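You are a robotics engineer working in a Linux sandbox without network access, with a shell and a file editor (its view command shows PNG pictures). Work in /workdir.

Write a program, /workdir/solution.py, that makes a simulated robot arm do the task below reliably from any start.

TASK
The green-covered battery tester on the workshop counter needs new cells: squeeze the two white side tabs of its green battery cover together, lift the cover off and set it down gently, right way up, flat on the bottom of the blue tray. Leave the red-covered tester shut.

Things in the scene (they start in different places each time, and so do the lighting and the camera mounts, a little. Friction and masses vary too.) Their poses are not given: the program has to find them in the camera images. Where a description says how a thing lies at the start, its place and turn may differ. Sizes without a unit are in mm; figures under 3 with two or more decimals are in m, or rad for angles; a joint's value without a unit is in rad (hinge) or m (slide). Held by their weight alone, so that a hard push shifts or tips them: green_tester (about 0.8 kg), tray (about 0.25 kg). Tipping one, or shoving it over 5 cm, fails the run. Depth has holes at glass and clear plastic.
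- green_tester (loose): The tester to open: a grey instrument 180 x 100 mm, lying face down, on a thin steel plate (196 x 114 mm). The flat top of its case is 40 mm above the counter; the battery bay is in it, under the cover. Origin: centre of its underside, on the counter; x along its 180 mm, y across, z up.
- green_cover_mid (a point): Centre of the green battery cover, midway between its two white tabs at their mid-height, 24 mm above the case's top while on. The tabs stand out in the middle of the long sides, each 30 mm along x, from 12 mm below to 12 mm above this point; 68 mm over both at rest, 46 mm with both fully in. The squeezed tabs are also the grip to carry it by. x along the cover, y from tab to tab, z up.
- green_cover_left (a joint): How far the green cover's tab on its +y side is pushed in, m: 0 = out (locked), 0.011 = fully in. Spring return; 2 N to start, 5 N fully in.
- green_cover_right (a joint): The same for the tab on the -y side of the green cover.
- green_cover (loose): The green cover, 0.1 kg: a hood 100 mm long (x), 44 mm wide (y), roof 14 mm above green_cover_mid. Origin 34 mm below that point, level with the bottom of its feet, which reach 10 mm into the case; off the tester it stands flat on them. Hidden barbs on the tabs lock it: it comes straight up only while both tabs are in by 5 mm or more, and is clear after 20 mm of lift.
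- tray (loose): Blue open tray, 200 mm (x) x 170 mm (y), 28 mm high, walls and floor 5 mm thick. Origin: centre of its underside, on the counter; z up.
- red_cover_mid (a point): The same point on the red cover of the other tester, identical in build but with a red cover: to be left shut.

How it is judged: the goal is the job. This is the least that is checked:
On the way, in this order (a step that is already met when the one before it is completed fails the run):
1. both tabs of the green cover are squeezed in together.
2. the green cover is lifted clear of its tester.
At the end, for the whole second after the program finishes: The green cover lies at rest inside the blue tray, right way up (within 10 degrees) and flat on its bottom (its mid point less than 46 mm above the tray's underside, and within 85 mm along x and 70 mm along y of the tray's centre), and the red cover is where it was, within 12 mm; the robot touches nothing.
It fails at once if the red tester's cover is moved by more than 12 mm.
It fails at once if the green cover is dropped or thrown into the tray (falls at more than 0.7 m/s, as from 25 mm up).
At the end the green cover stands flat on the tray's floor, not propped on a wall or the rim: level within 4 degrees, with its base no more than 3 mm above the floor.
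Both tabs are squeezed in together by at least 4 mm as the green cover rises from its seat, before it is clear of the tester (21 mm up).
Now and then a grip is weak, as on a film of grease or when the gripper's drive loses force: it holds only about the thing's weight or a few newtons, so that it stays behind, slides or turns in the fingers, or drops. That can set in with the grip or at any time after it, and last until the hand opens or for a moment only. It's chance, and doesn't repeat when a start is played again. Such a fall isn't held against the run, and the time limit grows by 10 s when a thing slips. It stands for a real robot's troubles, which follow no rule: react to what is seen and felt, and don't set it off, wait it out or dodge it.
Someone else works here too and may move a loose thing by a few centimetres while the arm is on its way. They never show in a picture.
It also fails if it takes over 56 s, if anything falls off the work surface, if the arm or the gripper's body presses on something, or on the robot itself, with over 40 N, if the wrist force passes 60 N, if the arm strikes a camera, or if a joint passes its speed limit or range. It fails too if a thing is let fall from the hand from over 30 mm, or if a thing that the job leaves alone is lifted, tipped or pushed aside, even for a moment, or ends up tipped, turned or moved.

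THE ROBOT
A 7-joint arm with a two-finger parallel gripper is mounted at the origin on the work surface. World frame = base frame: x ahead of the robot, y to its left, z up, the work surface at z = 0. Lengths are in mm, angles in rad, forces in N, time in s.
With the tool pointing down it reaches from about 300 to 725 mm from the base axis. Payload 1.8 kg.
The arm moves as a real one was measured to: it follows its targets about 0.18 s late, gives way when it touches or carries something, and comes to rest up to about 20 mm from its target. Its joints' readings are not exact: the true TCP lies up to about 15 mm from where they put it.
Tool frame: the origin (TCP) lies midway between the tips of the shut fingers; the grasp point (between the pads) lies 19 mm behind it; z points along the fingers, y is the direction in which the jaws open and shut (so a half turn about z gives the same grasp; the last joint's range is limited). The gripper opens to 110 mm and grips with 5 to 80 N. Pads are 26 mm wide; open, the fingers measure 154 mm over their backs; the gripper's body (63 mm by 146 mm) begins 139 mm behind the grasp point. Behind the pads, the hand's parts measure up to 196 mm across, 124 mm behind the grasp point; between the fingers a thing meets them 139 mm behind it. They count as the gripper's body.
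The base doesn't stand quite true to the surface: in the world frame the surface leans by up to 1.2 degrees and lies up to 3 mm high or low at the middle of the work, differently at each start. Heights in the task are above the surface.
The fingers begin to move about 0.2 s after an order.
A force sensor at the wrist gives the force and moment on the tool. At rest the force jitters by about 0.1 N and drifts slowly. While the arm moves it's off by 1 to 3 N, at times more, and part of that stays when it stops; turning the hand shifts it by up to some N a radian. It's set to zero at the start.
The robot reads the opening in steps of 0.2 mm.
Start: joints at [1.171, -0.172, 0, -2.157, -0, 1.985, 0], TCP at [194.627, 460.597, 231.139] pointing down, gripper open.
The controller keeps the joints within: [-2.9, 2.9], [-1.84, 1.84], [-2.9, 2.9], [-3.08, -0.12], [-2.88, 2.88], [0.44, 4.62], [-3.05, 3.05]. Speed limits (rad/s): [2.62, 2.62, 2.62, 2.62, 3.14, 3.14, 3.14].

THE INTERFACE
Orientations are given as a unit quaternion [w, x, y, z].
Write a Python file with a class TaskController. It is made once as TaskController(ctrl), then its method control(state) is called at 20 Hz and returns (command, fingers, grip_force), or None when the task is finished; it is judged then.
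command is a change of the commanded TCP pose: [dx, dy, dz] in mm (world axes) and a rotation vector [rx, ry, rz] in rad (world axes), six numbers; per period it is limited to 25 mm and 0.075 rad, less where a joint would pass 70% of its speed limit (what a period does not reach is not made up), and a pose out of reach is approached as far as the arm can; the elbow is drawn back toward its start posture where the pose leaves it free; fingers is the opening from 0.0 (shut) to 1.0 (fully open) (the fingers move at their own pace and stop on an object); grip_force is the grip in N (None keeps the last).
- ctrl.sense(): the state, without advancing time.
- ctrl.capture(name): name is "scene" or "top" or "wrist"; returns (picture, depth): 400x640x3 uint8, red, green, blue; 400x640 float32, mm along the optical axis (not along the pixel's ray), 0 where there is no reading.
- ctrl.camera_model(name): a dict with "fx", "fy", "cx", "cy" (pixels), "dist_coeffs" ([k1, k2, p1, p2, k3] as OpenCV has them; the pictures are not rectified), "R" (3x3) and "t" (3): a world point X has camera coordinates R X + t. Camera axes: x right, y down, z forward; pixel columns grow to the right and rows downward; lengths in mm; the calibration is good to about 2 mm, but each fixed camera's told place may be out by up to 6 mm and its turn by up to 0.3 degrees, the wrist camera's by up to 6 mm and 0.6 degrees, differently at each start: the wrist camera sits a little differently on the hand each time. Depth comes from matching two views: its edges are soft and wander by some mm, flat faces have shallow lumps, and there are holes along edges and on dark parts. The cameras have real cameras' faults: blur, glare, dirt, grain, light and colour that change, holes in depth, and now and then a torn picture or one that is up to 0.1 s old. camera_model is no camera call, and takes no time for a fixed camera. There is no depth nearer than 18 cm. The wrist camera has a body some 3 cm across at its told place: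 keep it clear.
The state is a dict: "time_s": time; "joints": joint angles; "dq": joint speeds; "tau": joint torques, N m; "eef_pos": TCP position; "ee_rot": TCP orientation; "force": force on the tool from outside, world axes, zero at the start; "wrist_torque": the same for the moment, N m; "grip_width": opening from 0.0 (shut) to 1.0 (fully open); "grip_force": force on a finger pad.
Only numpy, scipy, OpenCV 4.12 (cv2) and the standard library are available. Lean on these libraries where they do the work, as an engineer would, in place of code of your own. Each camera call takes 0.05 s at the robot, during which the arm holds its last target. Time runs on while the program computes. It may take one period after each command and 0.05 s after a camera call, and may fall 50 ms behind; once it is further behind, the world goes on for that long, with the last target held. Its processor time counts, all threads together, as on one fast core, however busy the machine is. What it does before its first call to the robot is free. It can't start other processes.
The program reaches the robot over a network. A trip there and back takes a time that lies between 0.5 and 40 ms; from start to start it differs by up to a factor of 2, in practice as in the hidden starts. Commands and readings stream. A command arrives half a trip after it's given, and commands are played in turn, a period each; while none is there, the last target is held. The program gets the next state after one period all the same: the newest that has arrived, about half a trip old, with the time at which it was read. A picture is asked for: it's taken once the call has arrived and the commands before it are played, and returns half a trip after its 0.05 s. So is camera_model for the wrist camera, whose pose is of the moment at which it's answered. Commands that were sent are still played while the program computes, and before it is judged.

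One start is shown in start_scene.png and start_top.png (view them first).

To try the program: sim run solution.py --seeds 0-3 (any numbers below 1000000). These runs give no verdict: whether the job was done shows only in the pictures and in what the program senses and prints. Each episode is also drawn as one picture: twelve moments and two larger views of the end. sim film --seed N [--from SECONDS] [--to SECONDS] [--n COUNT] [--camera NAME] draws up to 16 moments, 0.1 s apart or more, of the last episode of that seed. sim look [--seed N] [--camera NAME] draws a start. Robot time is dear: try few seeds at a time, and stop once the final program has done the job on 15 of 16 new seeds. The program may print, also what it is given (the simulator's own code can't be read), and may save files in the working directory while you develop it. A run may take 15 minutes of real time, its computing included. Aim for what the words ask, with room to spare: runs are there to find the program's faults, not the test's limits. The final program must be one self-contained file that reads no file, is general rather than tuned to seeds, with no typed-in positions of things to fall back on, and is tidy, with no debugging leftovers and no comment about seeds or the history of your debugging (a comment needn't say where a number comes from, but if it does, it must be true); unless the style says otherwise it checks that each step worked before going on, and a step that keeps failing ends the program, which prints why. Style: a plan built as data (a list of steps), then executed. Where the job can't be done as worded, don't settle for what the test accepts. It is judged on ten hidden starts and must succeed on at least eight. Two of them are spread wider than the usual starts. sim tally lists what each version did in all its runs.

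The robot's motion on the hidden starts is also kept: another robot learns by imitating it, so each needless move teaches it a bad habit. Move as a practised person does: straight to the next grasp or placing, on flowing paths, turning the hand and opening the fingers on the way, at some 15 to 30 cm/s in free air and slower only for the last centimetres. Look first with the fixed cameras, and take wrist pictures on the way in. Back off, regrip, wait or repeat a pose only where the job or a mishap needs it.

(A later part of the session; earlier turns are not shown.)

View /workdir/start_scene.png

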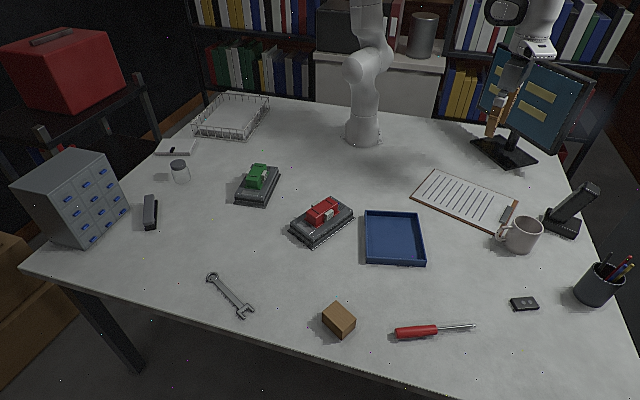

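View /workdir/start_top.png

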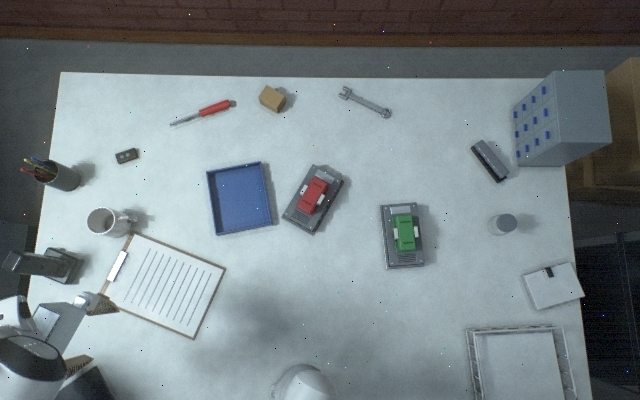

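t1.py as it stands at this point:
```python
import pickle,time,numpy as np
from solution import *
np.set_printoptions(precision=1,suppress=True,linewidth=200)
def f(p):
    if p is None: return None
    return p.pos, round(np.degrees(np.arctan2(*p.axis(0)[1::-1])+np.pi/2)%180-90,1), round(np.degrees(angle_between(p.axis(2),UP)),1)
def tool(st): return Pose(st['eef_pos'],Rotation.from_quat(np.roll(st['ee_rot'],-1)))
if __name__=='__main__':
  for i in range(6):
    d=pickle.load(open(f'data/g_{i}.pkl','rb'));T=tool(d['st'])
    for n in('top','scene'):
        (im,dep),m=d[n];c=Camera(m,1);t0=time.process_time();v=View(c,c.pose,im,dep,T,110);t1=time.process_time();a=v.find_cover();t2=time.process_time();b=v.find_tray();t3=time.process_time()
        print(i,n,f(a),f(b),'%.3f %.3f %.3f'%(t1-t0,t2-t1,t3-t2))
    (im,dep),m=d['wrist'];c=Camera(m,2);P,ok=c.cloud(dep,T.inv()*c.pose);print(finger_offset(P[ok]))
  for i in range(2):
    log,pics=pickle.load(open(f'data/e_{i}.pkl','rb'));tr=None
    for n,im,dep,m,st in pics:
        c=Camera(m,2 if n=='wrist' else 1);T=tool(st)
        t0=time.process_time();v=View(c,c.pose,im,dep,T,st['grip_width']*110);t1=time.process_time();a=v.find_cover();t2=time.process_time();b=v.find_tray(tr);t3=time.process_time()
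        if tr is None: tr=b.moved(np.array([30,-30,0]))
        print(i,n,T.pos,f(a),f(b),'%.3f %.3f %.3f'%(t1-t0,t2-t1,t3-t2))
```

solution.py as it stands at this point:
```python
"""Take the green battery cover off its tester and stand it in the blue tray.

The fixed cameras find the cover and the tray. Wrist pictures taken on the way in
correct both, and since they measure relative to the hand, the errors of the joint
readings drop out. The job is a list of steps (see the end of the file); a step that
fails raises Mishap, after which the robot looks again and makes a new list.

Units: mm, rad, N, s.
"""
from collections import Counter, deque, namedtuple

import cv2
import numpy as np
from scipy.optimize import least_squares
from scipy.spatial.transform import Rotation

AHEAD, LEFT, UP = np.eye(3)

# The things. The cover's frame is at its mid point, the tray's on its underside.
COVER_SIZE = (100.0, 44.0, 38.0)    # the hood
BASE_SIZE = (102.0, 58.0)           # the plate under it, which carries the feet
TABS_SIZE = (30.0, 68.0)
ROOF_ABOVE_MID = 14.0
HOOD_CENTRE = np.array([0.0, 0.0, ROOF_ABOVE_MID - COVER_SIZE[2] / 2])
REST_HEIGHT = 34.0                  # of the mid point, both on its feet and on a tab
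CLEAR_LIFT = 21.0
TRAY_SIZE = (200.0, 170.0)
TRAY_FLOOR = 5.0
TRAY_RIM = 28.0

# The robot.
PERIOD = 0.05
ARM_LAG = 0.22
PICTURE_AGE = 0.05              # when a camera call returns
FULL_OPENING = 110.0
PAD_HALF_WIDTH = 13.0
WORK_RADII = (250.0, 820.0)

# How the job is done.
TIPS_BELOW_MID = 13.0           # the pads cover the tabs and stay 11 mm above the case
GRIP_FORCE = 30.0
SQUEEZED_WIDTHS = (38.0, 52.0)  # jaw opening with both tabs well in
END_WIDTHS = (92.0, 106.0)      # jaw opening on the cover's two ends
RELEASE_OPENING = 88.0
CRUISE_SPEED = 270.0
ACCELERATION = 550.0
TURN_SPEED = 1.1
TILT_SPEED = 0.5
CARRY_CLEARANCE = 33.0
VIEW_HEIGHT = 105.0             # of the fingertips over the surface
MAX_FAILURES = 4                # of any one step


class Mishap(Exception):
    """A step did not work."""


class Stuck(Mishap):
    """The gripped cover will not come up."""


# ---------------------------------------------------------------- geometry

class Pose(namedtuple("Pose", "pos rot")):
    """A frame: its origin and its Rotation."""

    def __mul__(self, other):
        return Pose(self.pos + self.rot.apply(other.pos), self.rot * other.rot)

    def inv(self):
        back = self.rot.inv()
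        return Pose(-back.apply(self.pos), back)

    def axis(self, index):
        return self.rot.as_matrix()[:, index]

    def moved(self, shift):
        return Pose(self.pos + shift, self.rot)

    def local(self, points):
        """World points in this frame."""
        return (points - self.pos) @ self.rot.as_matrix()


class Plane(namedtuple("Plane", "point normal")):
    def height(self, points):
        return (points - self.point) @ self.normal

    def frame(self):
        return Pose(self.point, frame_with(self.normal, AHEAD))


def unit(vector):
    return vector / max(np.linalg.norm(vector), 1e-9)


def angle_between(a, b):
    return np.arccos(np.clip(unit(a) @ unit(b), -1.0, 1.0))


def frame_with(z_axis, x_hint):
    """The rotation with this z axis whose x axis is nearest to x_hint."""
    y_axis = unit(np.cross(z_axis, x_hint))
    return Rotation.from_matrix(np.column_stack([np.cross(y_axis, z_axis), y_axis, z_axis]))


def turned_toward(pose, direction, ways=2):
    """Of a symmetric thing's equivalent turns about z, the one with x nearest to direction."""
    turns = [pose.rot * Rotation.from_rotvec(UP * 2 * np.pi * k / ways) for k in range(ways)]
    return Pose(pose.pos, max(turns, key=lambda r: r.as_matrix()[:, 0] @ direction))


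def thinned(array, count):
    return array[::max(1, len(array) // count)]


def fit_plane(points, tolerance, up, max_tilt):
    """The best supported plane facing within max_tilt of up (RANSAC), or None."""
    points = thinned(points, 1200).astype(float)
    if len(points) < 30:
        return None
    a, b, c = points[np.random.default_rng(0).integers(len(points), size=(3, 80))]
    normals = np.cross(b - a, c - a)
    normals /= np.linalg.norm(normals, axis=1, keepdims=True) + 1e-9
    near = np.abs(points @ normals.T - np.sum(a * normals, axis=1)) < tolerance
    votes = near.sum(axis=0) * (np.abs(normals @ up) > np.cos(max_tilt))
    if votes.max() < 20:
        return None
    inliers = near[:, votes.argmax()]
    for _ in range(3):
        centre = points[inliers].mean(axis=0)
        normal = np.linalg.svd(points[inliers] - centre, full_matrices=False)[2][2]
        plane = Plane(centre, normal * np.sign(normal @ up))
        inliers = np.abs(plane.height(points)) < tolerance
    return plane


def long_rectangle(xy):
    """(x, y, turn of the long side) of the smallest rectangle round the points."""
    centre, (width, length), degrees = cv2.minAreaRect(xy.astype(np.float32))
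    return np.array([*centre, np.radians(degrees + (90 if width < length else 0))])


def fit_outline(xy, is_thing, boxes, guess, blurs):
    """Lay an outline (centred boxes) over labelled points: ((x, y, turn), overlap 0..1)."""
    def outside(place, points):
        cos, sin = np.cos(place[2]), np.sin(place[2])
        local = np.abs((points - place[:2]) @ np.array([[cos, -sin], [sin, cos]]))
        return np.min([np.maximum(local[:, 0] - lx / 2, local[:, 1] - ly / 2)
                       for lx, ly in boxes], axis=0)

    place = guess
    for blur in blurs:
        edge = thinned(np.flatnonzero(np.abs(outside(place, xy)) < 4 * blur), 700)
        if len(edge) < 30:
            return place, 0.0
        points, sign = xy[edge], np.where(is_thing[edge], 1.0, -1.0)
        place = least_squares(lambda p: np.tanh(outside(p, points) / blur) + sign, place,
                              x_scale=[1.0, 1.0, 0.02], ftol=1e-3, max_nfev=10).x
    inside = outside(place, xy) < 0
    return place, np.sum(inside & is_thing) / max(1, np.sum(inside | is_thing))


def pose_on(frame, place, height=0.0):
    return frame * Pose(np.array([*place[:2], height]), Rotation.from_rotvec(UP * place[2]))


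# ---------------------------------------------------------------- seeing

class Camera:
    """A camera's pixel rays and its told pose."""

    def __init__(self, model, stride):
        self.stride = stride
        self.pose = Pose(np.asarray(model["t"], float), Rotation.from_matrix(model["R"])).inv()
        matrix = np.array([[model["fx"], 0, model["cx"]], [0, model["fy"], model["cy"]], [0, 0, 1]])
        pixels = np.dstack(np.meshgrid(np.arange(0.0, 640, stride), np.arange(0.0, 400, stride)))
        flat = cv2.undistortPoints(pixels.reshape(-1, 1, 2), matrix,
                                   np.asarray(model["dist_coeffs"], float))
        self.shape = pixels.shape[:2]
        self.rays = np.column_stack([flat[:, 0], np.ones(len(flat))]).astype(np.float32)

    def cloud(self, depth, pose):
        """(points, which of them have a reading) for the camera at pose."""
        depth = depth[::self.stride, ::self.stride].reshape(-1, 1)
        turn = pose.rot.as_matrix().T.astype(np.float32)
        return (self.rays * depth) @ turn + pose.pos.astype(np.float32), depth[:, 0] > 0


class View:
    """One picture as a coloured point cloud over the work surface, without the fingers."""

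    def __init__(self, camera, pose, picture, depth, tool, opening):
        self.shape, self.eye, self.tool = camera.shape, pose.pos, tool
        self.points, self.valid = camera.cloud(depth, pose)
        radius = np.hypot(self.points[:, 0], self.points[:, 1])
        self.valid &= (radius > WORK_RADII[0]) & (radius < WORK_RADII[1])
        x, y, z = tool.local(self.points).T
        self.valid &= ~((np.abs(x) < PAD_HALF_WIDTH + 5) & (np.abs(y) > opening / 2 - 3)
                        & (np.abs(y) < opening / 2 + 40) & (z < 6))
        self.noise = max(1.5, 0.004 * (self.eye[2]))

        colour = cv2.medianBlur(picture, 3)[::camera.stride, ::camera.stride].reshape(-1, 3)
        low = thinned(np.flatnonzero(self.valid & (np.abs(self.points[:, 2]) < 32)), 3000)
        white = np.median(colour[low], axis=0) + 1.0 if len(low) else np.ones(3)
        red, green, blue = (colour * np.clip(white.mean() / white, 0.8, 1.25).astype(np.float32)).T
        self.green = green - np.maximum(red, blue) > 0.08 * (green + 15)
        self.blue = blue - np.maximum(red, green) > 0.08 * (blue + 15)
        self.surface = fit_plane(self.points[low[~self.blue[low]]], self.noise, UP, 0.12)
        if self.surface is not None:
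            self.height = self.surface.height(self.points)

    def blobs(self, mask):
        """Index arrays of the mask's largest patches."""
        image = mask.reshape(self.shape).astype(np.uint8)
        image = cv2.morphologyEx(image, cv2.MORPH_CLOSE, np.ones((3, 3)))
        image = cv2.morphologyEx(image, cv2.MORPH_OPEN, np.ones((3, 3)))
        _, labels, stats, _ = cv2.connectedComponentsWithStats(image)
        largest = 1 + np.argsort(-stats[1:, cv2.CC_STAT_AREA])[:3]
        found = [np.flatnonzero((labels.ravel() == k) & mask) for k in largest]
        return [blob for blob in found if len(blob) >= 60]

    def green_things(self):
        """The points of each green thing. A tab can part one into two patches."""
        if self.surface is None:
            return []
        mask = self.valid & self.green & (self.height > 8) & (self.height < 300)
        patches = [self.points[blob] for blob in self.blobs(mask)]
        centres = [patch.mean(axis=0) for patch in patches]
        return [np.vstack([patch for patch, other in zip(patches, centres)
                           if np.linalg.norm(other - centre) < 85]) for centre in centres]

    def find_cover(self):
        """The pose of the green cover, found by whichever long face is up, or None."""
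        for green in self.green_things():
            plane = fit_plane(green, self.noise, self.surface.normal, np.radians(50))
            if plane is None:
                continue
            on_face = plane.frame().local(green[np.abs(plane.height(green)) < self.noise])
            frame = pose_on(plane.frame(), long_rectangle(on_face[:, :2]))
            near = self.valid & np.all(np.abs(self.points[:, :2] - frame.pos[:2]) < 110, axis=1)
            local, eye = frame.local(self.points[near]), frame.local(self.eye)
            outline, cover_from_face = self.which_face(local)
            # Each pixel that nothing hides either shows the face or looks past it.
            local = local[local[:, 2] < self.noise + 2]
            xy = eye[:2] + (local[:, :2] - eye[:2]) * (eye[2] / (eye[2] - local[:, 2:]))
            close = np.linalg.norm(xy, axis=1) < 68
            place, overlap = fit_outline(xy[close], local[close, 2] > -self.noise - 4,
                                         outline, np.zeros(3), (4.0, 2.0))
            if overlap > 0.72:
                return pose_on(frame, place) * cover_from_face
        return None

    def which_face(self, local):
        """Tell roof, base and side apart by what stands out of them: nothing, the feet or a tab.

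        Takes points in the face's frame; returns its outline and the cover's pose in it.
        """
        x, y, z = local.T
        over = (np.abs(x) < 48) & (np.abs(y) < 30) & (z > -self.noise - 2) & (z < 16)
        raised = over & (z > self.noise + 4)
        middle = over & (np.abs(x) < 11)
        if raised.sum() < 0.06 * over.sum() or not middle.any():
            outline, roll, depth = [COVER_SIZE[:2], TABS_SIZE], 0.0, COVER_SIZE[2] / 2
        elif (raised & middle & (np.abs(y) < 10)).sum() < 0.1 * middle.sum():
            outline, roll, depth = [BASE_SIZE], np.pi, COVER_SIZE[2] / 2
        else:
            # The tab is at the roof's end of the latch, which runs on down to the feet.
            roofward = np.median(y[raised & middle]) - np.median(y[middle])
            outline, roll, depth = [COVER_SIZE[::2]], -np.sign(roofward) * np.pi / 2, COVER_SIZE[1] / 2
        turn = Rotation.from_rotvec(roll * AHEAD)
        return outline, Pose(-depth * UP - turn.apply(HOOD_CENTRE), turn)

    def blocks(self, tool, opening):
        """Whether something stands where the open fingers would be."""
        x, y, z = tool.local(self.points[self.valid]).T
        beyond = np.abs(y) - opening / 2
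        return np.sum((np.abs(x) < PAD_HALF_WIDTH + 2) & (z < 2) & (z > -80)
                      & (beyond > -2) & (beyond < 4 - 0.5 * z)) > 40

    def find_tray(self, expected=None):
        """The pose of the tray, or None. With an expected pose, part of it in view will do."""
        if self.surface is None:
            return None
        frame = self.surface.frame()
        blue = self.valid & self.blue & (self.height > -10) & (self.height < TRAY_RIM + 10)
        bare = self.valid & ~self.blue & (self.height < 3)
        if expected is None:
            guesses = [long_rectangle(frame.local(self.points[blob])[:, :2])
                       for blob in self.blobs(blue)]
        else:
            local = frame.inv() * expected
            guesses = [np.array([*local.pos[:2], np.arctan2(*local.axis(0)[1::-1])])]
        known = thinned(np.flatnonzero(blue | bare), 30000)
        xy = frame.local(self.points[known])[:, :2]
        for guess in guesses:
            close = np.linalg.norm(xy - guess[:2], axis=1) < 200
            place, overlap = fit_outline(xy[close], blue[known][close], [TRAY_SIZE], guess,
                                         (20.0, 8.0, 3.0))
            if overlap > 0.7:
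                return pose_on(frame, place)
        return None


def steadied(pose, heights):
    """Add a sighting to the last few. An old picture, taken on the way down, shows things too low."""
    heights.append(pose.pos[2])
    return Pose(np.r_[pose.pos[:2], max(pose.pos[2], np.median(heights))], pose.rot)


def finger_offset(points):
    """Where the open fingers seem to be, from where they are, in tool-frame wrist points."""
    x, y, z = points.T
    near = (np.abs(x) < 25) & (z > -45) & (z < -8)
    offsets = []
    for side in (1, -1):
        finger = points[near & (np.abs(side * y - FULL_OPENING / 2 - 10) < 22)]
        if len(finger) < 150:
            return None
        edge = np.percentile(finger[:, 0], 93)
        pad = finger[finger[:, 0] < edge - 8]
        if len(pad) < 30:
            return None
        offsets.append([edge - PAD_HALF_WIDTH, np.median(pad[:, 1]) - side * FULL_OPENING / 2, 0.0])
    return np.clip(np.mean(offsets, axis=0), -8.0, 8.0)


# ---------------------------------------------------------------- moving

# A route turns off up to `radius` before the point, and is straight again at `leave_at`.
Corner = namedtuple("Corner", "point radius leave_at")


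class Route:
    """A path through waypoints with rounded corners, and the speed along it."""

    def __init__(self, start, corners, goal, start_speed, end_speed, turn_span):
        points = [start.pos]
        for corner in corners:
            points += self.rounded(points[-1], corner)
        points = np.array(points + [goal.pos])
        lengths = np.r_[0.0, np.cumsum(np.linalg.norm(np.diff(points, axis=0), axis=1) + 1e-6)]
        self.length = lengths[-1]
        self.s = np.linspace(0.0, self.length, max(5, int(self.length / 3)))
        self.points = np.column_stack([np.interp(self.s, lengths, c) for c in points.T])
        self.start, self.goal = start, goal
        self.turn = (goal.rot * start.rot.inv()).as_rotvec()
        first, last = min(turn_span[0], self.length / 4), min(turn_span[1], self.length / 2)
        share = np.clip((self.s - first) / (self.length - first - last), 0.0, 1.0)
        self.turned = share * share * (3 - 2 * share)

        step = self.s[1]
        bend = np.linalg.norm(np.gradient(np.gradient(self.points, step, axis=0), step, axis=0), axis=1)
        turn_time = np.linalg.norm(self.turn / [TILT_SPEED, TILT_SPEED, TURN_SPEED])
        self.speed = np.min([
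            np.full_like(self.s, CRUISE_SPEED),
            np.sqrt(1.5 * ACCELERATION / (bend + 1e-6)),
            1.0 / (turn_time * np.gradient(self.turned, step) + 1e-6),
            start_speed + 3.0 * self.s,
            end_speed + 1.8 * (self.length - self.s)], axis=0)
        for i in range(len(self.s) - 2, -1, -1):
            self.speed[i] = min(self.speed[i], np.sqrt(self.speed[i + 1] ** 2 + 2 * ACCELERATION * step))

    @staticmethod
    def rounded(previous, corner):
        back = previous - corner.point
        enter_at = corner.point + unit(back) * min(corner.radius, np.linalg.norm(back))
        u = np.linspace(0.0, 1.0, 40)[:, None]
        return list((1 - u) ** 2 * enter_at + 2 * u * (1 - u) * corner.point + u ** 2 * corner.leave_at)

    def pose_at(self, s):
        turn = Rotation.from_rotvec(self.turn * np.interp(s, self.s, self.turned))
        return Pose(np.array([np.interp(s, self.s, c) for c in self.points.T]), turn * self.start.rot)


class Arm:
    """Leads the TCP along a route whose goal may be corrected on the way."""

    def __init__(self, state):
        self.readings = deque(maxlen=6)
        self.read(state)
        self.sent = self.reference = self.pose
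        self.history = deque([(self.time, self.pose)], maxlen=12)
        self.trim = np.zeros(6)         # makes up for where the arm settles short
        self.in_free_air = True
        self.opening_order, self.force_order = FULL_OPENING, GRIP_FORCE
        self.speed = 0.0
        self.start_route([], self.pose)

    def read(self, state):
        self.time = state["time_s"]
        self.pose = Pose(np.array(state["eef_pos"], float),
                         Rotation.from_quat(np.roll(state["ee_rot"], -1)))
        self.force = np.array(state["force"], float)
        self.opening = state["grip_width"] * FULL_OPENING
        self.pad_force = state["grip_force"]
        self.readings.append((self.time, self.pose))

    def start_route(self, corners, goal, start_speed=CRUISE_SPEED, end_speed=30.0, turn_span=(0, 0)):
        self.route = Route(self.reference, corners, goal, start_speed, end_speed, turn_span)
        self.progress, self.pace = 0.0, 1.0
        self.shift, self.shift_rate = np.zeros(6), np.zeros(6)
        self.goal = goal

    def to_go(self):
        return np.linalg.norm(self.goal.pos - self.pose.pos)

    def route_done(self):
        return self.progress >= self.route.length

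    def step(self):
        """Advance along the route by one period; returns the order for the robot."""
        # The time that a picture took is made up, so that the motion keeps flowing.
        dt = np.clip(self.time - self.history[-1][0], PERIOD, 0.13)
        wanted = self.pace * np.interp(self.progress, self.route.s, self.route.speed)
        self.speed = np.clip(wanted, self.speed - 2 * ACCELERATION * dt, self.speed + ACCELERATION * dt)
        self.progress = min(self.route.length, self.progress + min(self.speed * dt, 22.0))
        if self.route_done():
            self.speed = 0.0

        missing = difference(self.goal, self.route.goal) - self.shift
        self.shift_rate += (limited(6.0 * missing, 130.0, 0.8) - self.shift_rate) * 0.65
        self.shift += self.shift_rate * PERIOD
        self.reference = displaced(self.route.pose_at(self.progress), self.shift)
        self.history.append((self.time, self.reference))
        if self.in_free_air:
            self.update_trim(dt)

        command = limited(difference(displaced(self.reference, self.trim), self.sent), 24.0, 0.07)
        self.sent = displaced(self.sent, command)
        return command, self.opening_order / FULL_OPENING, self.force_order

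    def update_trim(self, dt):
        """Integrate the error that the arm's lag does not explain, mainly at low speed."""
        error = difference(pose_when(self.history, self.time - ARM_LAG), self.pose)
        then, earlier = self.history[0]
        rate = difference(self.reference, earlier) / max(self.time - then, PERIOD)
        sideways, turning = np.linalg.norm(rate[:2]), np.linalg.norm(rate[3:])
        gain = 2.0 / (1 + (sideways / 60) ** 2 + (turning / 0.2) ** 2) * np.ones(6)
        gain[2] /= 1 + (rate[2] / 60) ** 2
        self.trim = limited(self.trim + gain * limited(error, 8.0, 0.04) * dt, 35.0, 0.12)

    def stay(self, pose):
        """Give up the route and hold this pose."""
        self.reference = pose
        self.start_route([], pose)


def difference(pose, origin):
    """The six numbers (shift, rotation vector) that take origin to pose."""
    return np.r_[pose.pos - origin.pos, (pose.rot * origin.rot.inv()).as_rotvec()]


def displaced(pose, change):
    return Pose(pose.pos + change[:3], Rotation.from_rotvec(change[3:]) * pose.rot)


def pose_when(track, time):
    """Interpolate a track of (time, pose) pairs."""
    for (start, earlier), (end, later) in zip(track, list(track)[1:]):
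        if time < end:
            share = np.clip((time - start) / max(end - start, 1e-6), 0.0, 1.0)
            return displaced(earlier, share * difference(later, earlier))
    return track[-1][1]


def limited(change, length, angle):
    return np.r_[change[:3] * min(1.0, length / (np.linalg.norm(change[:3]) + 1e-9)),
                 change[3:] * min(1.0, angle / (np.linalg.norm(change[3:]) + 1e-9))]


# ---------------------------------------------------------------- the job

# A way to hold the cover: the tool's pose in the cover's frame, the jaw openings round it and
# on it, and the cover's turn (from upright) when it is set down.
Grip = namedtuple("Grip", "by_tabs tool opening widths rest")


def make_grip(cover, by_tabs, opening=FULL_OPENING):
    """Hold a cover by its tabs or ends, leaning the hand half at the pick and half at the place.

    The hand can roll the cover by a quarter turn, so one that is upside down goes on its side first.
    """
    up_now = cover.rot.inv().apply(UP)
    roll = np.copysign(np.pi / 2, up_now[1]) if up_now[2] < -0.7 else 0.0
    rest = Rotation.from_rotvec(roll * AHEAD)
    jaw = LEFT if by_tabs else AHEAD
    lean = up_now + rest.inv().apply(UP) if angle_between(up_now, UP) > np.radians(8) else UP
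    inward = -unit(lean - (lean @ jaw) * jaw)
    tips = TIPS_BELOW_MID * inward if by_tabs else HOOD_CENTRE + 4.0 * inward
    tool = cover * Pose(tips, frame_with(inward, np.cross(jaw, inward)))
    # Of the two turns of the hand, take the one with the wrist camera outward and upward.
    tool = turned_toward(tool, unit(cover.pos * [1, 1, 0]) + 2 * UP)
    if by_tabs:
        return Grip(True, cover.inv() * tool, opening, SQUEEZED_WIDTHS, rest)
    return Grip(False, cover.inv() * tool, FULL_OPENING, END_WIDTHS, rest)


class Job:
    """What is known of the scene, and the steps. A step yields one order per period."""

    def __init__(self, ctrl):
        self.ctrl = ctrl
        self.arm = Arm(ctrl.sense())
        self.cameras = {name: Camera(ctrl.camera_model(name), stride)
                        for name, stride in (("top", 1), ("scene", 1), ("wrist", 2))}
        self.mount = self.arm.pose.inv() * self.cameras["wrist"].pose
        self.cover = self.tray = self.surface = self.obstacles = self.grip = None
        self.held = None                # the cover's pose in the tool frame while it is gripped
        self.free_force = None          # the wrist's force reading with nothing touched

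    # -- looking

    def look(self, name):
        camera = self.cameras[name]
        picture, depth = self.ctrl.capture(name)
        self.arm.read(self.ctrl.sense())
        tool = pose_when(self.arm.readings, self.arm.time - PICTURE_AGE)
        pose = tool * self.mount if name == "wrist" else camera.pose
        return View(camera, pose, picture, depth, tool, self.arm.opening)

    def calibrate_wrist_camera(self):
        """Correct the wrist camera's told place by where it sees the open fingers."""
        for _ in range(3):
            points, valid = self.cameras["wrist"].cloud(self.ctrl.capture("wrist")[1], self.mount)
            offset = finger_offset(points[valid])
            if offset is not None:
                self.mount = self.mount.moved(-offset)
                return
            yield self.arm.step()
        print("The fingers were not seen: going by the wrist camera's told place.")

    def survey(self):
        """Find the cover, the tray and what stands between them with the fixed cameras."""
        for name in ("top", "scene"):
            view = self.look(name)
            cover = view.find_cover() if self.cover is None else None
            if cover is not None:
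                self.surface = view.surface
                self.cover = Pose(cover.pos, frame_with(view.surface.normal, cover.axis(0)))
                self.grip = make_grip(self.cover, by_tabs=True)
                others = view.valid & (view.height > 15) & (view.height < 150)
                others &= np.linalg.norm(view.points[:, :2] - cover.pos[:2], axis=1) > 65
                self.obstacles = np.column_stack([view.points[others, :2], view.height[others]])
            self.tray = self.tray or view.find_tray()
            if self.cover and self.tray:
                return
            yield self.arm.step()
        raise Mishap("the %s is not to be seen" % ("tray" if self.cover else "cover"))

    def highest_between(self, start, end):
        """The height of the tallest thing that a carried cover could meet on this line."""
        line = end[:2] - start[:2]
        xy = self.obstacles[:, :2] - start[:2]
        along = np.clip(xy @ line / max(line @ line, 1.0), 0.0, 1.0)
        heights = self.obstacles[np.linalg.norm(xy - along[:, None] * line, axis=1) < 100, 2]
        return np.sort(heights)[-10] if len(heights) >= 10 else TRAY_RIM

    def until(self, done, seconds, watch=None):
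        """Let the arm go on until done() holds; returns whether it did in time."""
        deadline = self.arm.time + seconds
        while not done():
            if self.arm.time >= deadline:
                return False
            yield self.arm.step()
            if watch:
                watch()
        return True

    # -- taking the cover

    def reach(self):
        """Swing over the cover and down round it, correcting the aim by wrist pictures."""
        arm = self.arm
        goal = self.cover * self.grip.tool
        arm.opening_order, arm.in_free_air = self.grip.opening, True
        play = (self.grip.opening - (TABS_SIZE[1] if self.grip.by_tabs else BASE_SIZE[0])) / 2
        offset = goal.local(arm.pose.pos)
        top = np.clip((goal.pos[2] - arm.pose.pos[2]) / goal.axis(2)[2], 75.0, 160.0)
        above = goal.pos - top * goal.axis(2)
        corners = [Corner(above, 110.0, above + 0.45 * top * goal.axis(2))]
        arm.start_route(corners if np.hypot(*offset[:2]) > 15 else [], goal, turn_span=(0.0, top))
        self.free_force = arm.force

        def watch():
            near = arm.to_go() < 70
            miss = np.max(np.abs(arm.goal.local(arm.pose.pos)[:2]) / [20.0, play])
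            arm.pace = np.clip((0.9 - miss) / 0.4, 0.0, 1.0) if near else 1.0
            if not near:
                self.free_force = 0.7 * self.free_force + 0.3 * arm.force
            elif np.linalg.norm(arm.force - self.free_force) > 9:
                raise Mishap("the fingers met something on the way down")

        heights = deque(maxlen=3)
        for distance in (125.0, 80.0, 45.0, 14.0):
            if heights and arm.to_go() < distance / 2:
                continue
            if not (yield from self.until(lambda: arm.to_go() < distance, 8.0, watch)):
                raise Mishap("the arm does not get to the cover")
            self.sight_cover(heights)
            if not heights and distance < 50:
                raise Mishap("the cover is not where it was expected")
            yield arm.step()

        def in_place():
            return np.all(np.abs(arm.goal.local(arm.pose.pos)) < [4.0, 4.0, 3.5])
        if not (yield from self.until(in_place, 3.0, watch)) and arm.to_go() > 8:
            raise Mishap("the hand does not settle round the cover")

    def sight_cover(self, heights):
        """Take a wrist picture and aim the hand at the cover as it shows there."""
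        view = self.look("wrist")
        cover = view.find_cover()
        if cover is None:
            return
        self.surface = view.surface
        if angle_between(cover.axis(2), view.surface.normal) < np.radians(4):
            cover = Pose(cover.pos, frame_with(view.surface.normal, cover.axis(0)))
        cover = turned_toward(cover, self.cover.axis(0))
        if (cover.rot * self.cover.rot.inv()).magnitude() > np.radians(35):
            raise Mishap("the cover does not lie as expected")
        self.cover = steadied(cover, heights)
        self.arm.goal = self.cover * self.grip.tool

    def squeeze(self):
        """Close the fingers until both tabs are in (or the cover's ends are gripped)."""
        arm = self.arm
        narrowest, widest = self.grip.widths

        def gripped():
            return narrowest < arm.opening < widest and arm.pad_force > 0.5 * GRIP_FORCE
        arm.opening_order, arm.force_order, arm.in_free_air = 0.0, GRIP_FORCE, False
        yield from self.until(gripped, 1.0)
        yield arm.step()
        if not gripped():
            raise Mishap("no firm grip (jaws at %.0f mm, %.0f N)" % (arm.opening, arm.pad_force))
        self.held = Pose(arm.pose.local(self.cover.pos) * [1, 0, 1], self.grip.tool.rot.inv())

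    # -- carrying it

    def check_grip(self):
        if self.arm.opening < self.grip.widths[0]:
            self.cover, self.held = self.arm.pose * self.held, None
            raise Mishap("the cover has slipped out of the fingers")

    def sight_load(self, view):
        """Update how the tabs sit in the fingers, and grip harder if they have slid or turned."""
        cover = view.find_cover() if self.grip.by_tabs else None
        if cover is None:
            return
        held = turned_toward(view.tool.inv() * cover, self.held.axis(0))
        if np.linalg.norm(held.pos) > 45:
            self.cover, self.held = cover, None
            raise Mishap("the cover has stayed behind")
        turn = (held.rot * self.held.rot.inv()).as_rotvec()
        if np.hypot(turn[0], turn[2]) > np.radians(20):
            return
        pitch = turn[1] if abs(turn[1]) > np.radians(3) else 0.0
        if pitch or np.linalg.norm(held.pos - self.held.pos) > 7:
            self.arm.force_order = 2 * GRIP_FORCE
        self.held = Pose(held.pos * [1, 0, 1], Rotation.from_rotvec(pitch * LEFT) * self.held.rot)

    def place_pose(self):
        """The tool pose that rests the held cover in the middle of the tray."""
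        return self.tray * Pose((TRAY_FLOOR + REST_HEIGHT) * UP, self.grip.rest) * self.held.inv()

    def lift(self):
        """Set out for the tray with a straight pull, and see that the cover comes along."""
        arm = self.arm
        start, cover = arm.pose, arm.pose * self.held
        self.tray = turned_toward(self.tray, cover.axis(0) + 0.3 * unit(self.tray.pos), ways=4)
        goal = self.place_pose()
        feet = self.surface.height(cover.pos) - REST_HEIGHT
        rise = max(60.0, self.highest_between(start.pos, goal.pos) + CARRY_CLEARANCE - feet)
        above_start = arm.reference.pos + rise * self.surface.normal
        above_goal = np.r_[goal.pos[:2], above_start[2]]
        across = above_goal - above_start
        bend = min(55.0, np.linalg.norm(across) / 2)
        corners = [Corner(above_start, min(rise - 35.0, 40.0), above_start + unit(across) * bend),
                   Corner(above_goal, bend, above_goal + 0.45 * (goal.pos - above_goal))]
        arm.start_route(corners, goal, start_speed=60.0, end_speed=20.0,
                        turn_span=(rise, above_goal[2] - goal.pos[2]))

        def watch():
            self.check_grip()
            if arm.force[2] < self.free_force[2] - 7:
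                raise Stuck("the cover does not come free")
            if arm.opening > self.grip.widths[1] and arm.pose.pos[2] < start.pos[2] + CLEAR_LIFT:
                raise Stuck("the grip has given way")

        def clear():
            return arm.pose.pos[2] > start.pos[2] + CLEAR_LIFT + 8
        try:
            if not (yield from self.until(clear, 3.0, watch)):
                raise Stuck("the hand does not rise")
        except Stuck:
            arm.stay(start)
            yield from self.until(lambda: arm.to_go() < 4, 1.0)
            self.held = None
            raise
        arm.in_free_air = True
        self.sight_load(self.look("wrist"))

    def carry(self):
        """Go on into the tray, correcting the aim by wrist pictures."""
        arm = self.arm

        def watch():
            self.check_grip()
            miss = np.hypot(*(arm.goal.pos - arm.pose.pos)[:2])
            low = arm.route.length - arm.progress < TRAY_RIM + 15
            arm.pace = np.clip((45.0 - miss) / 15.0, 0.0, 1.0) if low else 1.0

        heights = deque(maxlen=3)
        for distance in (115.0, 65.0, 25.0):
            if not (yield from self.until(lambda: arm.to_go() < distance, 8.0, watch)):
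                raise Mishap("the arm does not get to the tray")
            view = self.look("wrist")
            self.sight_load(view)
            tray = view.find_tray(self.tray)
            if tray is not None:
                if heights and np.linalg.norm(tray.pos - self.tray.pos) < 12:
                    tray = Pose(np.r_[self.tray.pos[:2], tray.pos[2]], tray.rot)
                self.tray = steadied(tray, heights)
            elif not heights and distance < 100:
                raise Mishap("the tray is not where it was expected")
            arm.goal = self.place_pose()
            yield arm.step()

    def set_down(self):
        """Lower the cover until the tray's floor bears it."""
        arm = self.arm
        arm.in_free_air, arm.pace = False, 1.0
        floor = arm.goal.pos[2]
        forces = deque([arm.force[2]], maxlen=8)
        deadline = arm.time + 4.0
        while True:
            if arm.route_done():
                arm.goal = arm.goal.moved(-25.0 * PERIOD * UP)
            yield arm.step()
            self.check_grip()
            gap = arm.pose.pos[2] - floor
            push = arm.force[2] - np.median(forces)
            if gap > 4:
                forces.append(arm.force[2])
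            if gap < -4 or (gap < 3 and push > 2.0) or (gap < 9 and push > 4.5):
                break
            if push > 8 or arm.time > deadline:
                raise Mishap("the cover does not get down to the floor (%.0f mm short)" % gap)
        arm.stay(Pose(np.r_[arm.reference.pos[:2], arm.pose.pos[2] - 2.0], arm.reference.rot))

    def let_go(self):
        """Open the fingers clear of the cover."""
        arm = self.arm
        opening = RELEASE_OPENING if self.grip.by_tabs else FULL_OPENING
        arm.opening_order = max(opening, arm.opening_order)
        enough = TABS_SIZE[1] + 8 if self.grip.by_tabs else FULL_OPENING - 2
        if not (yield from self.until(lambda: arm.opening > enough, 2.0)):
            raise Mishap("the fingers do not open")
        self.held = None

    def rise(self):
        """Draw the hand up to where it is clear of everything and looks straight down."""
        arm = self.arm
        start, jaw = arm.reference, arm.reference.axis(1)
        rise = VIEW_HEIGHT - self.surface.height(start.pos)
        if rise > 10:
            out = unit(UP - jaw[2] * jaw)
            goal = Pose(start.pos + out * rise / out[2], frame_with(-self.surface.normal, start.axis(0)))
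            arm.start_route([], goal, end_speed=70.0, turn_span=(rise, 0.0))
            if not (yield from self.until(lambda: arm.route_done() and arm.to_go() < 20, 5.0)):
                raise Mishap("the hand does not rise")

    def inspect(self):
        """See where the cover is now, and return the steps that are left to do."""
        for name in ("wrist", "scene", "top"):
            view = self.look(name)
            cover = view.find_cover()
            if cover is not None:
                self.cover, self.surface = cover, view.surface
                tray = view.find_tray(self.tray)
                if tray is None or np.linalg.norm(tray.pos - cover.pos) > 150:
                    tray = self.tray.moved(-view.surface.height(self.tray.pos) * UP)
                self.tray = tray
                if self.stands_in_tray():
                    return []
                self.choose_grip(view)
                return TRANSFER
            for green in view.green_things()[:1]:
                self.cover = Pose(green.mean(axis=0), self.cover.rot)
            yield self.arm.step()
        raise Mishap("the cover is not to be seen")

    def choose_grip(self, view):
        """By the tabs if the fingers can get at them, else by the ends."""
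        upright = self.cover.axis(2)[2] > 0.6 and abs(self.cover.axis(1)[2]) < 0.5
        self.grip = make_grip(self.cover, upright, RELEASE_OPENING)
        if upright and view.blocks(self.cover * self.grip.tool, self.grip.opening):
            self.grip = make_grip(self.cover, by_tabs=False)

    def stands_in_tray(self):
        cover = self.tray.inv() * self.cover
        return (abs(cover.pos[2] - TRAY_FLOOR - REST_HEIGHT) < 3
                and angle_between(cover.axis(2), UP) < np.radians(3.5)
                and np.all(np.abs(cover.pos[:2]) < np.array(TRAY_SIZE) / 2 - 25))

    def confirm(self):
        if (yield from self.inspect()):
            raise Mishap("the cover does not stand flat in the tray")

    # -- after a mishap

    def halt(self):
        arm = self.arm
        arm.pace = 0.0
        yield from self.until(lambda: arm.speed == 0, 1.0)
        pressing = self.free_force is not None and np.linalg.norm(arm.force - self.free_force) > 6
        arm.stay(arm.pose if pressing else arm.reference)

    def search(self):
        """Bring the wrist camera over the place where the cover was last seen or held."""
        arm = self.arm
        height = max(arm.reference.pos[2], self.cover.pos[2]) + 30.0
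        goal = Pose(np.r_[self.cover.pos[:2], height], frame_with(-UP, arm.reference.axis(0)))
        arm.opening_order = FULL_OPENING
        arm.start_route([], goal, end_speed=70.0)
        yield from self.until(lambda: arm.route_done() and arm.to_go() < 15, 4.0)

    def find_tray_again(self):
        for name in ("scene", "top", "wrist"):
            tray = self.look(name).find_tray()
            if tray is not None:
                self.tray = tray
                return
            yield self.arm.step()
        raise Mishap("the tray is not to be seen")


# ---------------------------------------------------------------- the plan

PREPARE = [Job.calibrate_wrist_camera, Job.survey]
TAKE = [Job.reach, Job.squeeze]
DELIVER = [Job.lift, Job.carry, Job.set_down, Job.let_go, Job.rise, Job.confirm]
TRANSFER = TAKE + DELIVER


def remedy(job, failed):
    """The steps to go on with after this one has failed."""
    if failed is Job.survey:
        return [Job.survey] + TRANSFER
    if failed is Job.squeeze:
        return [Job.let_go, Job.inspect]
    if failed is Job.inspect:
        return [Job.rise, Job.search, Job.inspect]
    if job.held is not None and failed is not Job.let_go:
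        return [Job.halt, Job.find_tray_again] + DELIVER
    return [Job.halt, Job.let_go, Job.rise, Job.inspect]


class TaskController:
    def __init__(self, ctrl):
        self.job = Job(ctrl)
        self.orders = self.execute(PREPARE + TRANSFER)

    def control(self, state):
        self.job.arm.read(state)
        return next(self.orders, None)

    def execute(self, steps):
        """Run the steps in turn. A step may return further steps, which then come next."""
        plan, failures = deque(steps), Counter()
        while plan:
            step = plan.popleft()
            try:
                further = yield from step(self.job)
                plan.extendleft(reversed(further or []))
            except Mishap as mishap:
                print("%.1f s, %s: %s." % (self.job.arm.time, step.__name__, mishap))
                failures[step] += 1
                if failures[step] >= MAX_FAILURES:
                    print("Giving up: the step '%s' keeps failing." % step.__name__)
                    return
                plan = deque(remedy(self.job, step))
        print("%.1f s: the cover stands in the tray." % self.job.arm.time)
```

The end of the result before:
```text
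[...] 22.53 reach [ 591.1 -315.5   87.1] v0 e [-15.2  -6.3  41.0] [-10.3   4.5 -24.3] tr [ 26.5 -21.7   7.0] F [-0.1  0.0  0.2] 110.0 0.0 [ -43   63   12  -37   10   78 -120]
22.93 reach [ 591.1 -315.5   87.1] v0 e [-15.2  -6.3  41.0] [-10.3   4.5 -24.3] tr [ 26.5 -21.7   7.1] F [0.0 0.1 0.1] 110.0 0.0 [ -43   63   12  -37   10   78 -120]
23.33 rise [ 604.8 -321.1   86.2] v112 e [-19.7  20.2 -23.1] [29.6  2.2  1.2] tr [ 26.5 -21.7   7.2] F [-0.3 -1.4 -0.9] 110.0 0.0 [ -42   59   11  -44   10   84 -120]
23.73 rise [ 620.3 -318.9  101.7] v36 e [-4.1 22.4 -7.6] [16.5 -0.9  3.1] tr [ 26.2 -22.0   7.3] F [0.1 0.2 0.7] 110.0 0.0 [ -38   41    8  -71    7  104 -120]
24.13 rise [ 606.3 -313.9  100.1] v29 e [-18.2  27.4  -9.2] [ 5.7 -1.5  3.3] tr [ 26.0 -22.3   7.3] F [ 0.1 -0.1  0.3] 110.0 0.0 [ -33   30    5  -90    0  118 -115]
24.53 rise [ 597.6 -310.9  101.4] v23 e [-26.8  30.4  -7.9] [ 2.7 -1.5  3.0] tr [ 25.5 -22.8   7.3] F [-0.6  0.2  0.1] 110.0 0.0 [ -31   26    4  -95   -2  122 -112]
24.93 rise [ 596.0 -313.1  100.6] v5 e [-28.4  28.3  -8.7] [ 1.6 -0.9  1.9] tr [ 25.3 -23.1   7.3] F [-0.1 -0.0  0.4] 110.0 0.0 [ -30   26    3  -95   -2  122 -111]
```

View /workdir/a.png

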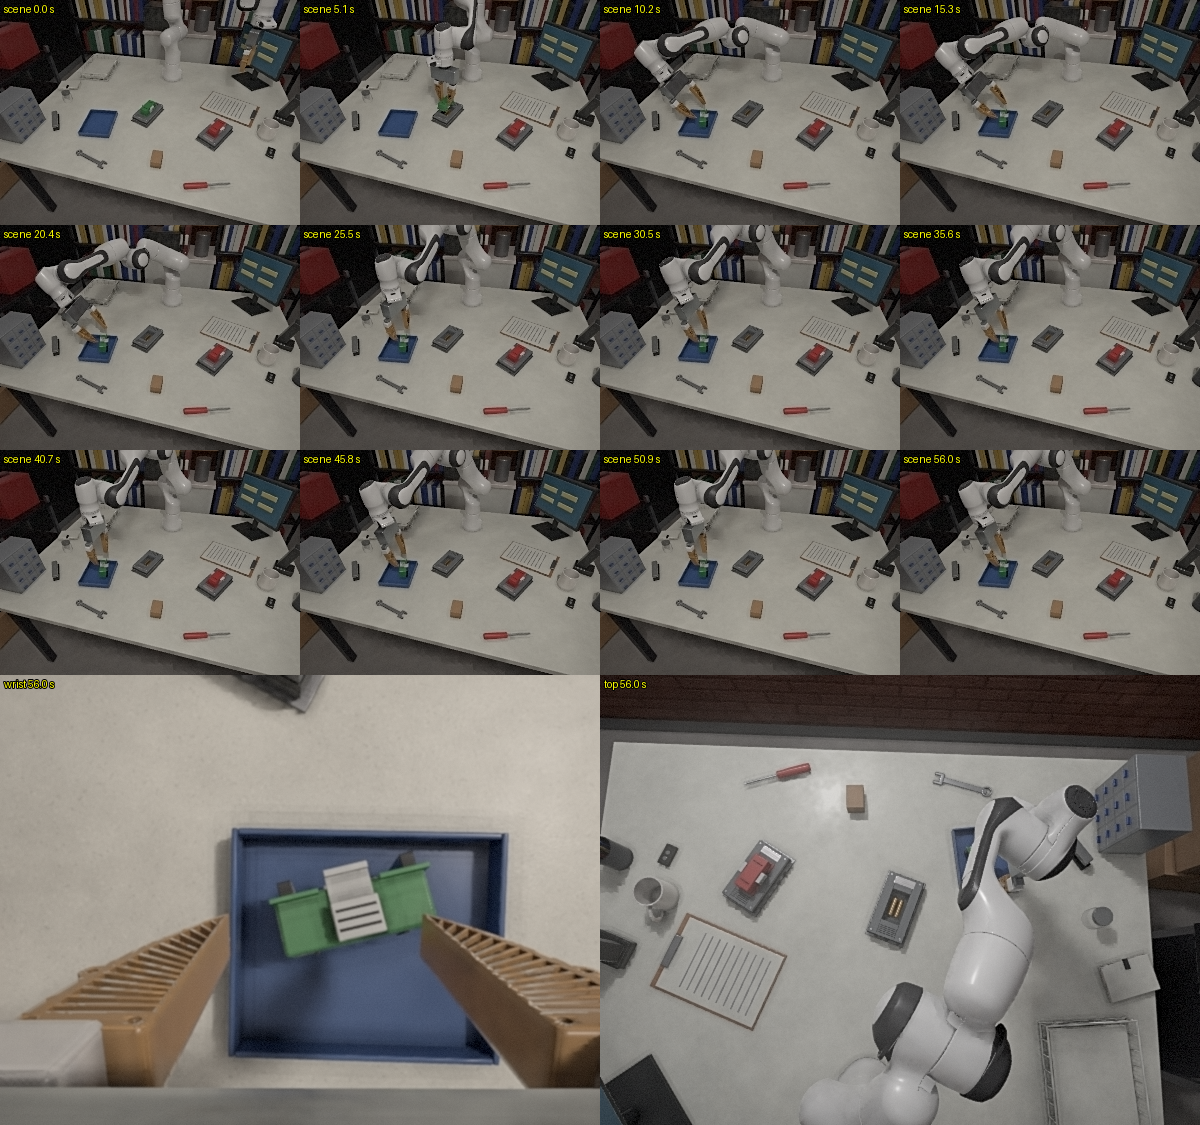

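```bash
cd /workdir; cat > fk.py <<'E'
from t1 import *
def fk(q):
    a=[0,0,0,82.5,-82.5,0,88];d=[333,0,316,0,384,0,0];al=np.array([0,-1,1,1,-1,1,1])*np.pi/2;T=np.eye(4);out=[]
    for i in range(7):
        c,s,ca,sa=np.cos(q[i]),np.sin(q[i]),np.cos(al[i]),np.sin(al[i])
        T=T@np.array([[c,-s,0,a[i]],[s*ca,c*ca,-sa,-d[i]*sa],[s*sa,c*sa,ca,d[i]*ca],[0,0,0,1]]);out.append(T)
    return out
for f in('r_68378','r_82157'):
  log=pickle.load(open(f'data/{f}.pkl','rb'))[0]
  for l in log[:260:20]:
    F=fk(l['joints']);T=tool(l);L=(T.pos-F[6][:3,3])@T.axis(2);d=T.pos-L*T.axis(2)-[0,0,333];ax=d@T.axis(2)
    print(round(L,1),round(np.linalg.norm(F[5][:3,3]-[0,0,333])),round(np.hypot(ax,np.linalg.norm(d-ax*T.axis(2))-88)),np.round(l['joints'][3]*57.3))
E
python3 fk.py
```

```text
348.3 480 480 -124.0
348.3 406 406 -139.0
348.3 392 391 -142.0
348.3 517 517 -115.0
348.3 565 564 -104.0
348.3 561 560 -105.0
348.3 526 526 -113.0
348.3 484 484 -123.0
348.3 486 486 -122.0
348.3 595 593 -96.0
348.3 715 715 -40.0
348.3 719 719 -30.0
348.3 719 719 -30.0
348.3 480 480 -124.0
348.3 411 411 -138.0
348.3 409 409 -138.0
348.3 416 416 -137.0
348.3 411 411 -138.0
348.3 483 483 -123.0
348.3 632 632 -84.0
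348.3 658 657 -75.0
348.3 714 714 -41.0
348.3 719 719 -30.0
348.3 719 719 -30.0
348.3 719 719 -30.0
348.3 719 719 -30.0
```

```bash
cd /workdir; python3 - <<'E'
s=open('solution.py').read()
def rep(a,b):
    global s
    assert s.count(a)==1,(s.count(a),a)
    s=s.replace(a,b)
def between(a,b,new):
    global s
    i=s.index(a);j=s.index(b,i);s=s[:i]+new+s[j:]
rep("WORK_RADII = (250.0, 820.0)\n","""WORK_RADII = (250.0, 850.0)
SHOULDER = 333.0 * UP
HAND_LENGTH = 348.0             # from the TCP back to the wrist's link
WRIST_LINK = 88.0
WRIST_REACH = (300.0, 690.0)    # from the shoulder, short of the elbow's limits
MAX_TWIST = np.radians(140)     # of the hand from facing outward, short of the last joint's limit
""")
rep('''def thinned(''','''def about(axis, angle):
    return Rotation.from_rotvec(axis * angle)


def thinned(''')
rep("Rotation.from_rotvec(UP * 2 * np.pi * k / ways) for k in range(ways)]","about(UP, angle) for angle in (0.0, np.pi)]")
rep("direction, ways=2):","direction):")
rep("Of a symmetric thing's equivalent turns about z, the one with x nearest to direction.","The pose or its half turn about z, whichever has x nearer to direction.")
rep("Rotation.from_rotvec(UP * place[2])","about(UP, place[2])")
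rep("Rotation.from_rotvec(roll * AHEAD)\n        return outline","about(AHEAD, roll)\n        return outline")
rep("Rotation.from_rotvec(pitch * LEFT)","about(LEFT, pitch)")
rep('''        self.start_route([], pose)

''','''        self.start_route([], pose)

    def restart(self):
        """Count from where the arm rests, after orders that it could not follow."""
        self.sent, self.trim = self.pose, np.zeros(6)
        self.history = deque([(self.time, self.pose)], maxlen=12)
        self.stay(self.pose)

''')
between("        self.sent = self.reference = self.pose","    def read(",'''        self.in_free_air = True
        self.opening_order, self.force_order = FULL_OPENING, GRIP_FORCE
        self.speed = 0.0
        self.restart()

''')
rep("self.sent, self.trim = self.pose, np.zeros(6)\n","self.sent = self.pose\n        self.trim = np.zeros(6)         # makes up for where the arm settles short\n")
rep('"""Count from where the arm rests, after orders that it could not follow."""','"""Take the pose at which the arm rests as its commanded pose."""')
between("# ---------------------------------------------------------------- the job","class Job:",'''# ---------------------------------------------------------------- choosing a grip

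# A way to move the cover: `tool` is the tool's pose in the cover's frame, and `rest` is
# the pose in the tray's frame at which the cover is set down.
Grip = namedtuple("Grip", "by_tabs tool rest")


def twist(tool):
    """How far the hand is turned from facing away from the base."""
    outward, facing = unit(tool.pos * [1, 1, 0]), tool.axis(0)
    return np.arctan2(np.cross(outward, facing)[2], outward @ facing)


def hand_fits(tool, obstacles):
    """Whether the arm reaches this pose, and a leaning hand stays clear of tall things."""
    inward = tool.axis(2)
    for lifted in (0.0, 80.0):
        span = tool.pos - (lifted + HAND_LENGTH) * inward - SHOULDER
        along = span @ inward
        reach = np.hypot(along, np.linalg.norm(span - along * inward) - WRIST_LINK)
        if not WRIST_REACH[0] < reach < WRIST_REACH[1]:
            return False
    x, y, z = tool.local(obstacles).T
    hit = (np.hypot(x, y) < 80 - 0.1 * (z + 190)) & (z < -190) & (z > -HAND_LENGTH - 180)
    return hit.sum() < 5 and inward[2] < -0.55


def hold_on(cover, by_tabs, roll):
    """The tool's pose on a cover that is to be set down rolled by `roll` from upright.

    The turn is shared out: the hand leans by half of it at the pick and half at the place.
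    """
    up_now, up_then = cover.rot.inv().apply(UP), about(AHEAD, -roll).apply(UP)
    lean = up_now + up_then if angle_between(up_now, up_then) > np.radians(8) else up_then
    jaw = LEFT if by_tabs else AHEAD
    inward = -unit(lean - (lean @ jaw) * jaw)
    tips = TIPS_BELOW_MID * inward if by_tabs else HOOD_CENTRE + 4.0 * inward
    return Pose(tips, frame_with(inward, np.cross(jaw, inward)))


def next_rolls(cover):
    """(The cover's roll to the nearest quarter turn, the rolls a quarter nearer to upright)."""
    up = cover.rot.inv().apply(UP)
    quarters = round(np.arctan2(up[1], up[2]) / (np.pi / 2))
    return quarters * np.pi / 2, [np.pi / 2, -np.pi / 2] if abs(quarters) == 2 else [0.0]


def grips_by_effort(cover, tray, hand, by_tabs, rolls):
    """Every grip that the last joint allows, the one with the least turning first."""
    found = []
    for roll, flip in product(rolls, (0.0, np.pi)):
        tool = hold_on(cover, by_tabs, roll) * Pose(np.zeros(3), about(UP, flip))
        pick = cover * tool
        height = TRAY_FLOOR + (ROOF_ABOVE_MID if abs(roll) > 3 else REST_HEIGHT)
        for eighths in range(8):
            rest = Pose(height * UP, about(UP, eighths * np.pi / 4) * about(AHEAD, roll))
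            place = tray * rest * tool
            twists = np.array([twist(hand), twist(pick), twist(place)])
            if np.abs(twists[1:]).max() < MAX_TWIST and np.abs(np.diff(twists)).max() < 2.9:
                effort = (abs(twists[1] - twists[0]) + (place.rot * pick.rot.inv()).magnitude()
                          + 0.3 * abs(twists[2]) + (0.0, 1.0, 0.5, 1.0)[eighths % 4]
                          - pick.axis(0)[2])        # the camera sees better from above
                found.append((effort, Grip(by_tabs, tool, rest)))
    return [grip for _, grip in sorted(found, key=lambda pair: pair[0])]


def choose_grip(cover, tray, hand, obstacles, view):
    """By the tabs if the fingers can get at them. A cover that has tumbled is taken by its
    ends and rolled a quarter turn toward upright, or first turned to where that can be done."""
    def fits(grip):
        return (hand_fits(cover * grip.tool, obstacles)
                and hand_fits(tray * grip.rest * grip.tool, obstacles))

    def prepares(grip):
        then = tray * grip.rest
        return any(hand_fits(then * hold_on(then, False, r), obstacles) for r in rolls)

    roll_now, rolls = next_rolls(cover)
    if roll_now == 0 and abs(cover.axis(1)[2]) < 0.5:
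        for grip in grips_by_effort(cover, tray, hand, True, rolls):
            if not view.blocks(cover * grip.tool, RELEASE_OPENING):
                return grip
    for grip in filter(fits, grips_by_effort(cover, tray, hand, False, rolls)):
        return grip
    for grip in filter(fits, grips_by_effort(cover, tray, hand, False, [roll_now])):
        if prepares(grip):
            return grip
    raise Mishap("there is no way to grip the cover as it lies")


# ---------------------------------------------------------------- the job

''')
rep("from collections import Counter, deque, namedtuple\n","from collections import Counter, deque, namedtuple\nfrom itertools import product\n")
between("                self.grip = make_grip(self.cover, by_tabs=True)","            yield self.arm.step()\n        raise Mishap(\"the %s is",'''                self.obstacles = view.obstacles(cover)
            self.tray = self.tray or view.find_tray()
            if self.cover and self.tray:
                self.grip = grips_by_effort(self.cover, self.tray, self.arm.pose, True, [0.0])[0]
                return
''')
rep('''    def blocks(self''','''    def obstacles(self, cover):
        """Points of everything that stands on the surface, bar the cover and the arm."""
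        points = self.points[self.valid & (self.height > 15)]
        on_cover = np.linalg.norm(points[:, :2] - cover.pos[:2], axis=1) < 65
        on_arm = (points[:, 2] > 150) & (distance_to_line(points, np.zeros(3), self.tool.pos) < 170)
        return points[~on_cover & ~on_arm]

    def blocks(self''')
rep('''def thinned(''','''def distance_to_line(points, start, end):
    """Distances, as seen from above, from a stretch of line."""
    xy, line = points[:, :2] - start[:2], end[:2] - start[:2]
    along = np.clip(xy @ line / max(line @ line, 1.0), 0.0, 1.0)
    return np.linalg.norm(xy - along[:, None] * line, axis=1)


def thinned(''')
between("        line = end[:2] - start[:2]\n        xy = self.obs","    def until(",'''        heights = self.obstacles[distance_to_line(self.obstacles, start, end) < 100, 2]
        return np.sort(heights)[-10] if len(heights) >= 10 else TRAY_RIM

''')
rep('''        arm.opening_order, arm.in_free_air = self.grip.opening, True
        play = (self.grip.opening - (''','''        arm.in_free_air = True
        if not self.grip.by_tabs:
            arm.opening_order = FULL_OPENING
        play = (arm.opening_order - (''')
rep('''    def squeeze(self):''','''    def grip_widths(self):
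        return SQUEEZED_WIDTHS if self.grip.by_tabs else END_WIDTHS

    def squeeze(self):''')
s=s.replace("self.grip.widths","self.grip_widths()")
rep("self.tray * Pose((TRAY_FLOOR + REST_HEIGHT) * UP, self.grip.rest) *","self.tray * self.grip.rest *")
rep("        self.tray = turned_toward(self.tray, cover.axis(0) + 0.3 * unit(self.tray.pos), ways=4)\n","")
rep("self.choose_grip(view)","self.grip = choose_grip(cover, tray, self.arm.pose, self.obstacles, view)")
between("    def choose_grip(self, view):","    def stands_in_tray","")
rep('''        arm.stay(arm.pose if pressing else arm.reference)
''','''        arm.stay(arm.pose if pressing else arm.reference)
        if not (yield from self.until(lambda: arm.to_go() < 15, 0.6)):
            arm.restart()
''')
rep("                self.tray = tray\n                return\n            yield self.arm.step()\n        raise Mishap(\"the tray is not","                self.tray = turned_toward(tray, self.tray.axis(0))\n                return\n            yield self.arm.step()\n        raise Mishap(\"the tray is not")
rep("arm.opening_order = FULL_OPENING\n        arm.start_route([], goal, end_speed=70.0)","arm.start_route([], goal, end_speed=70.0)")
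open('solution.py','w').write(s)
E
cat > t5.py <<'E'
from t1 import *
d=pickle.load(open('data/g_1.pkl','rb'));(im,dep),m=d['top'];c=Camera(m,1);T=tool(d['st']);v=View(c,c.pose,im,dep,T,110);cov=v.find_cover();ob=v.obstacles(cov);print(len(ob))
t0=time.process_time();g=grips_by_effort(cov,v.find_tray(),T,True,[0.0])[0];print(time.process_time()-t0,f(cov*g.tool),f(g.rest))
class V: blocks=staticmethod(lambda *a:False)
rng=np.random.default_rng(0);res=Counter();tm=0
for k in range(120):
    tray=Pose(np.array([rng.uniform(430,620),rng.choice([-330,-50,300]),0.]),about(UP,rng.uniform(-.5,.5)))
    o=ob[np.linalg.norm(ob[:,:2]-tray.pos[:2],axis=1)>140]
    roll=rng.choice([np.pi/2,-np.pi/2,np.pi]);cover=Pose(tray.pos*[1,.7,0]+[0,0,34],about(UP,rng.normal(0,.6))*about(AHEAD,roll))
    hand=Pose(cover.pos+[0,0,80],frame_with(-UP,AHEAD));n=0
    try:
        while next_rolls(cover)[0]!=0 and n<6:
            t0=time.process_time();g=choose_grip(cover,tray,hand,o,V);tm=max(tm,time.process_time()-t0);cover=tray*g.rest;h=cover*g.tool;hand=Pose(h.pos,frame_with(-UP,h.axis(0)));n+=1
    except Mishap: n='X%d'%n
    res[(abs(roll)>3,n)]+=1
print(res,tm)
E
OMP_NUM_THREADS=1 python3 t5.py
```

```text
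15549
0.011047962999999994 (array([554. , -17.6,  53.6]), np.float64(-21.1), np.float64(178.9)) (array([ 0.,  0., 39.]), np.float64(0.0), np.float64(0.0))
Counter({(np.False_, 1): 46, (np.False_, 2): 30, (np.True_, 2): 29, (np.True_, 3): 14, (np.True_, 4): 1}) 0.00922393399999999
```

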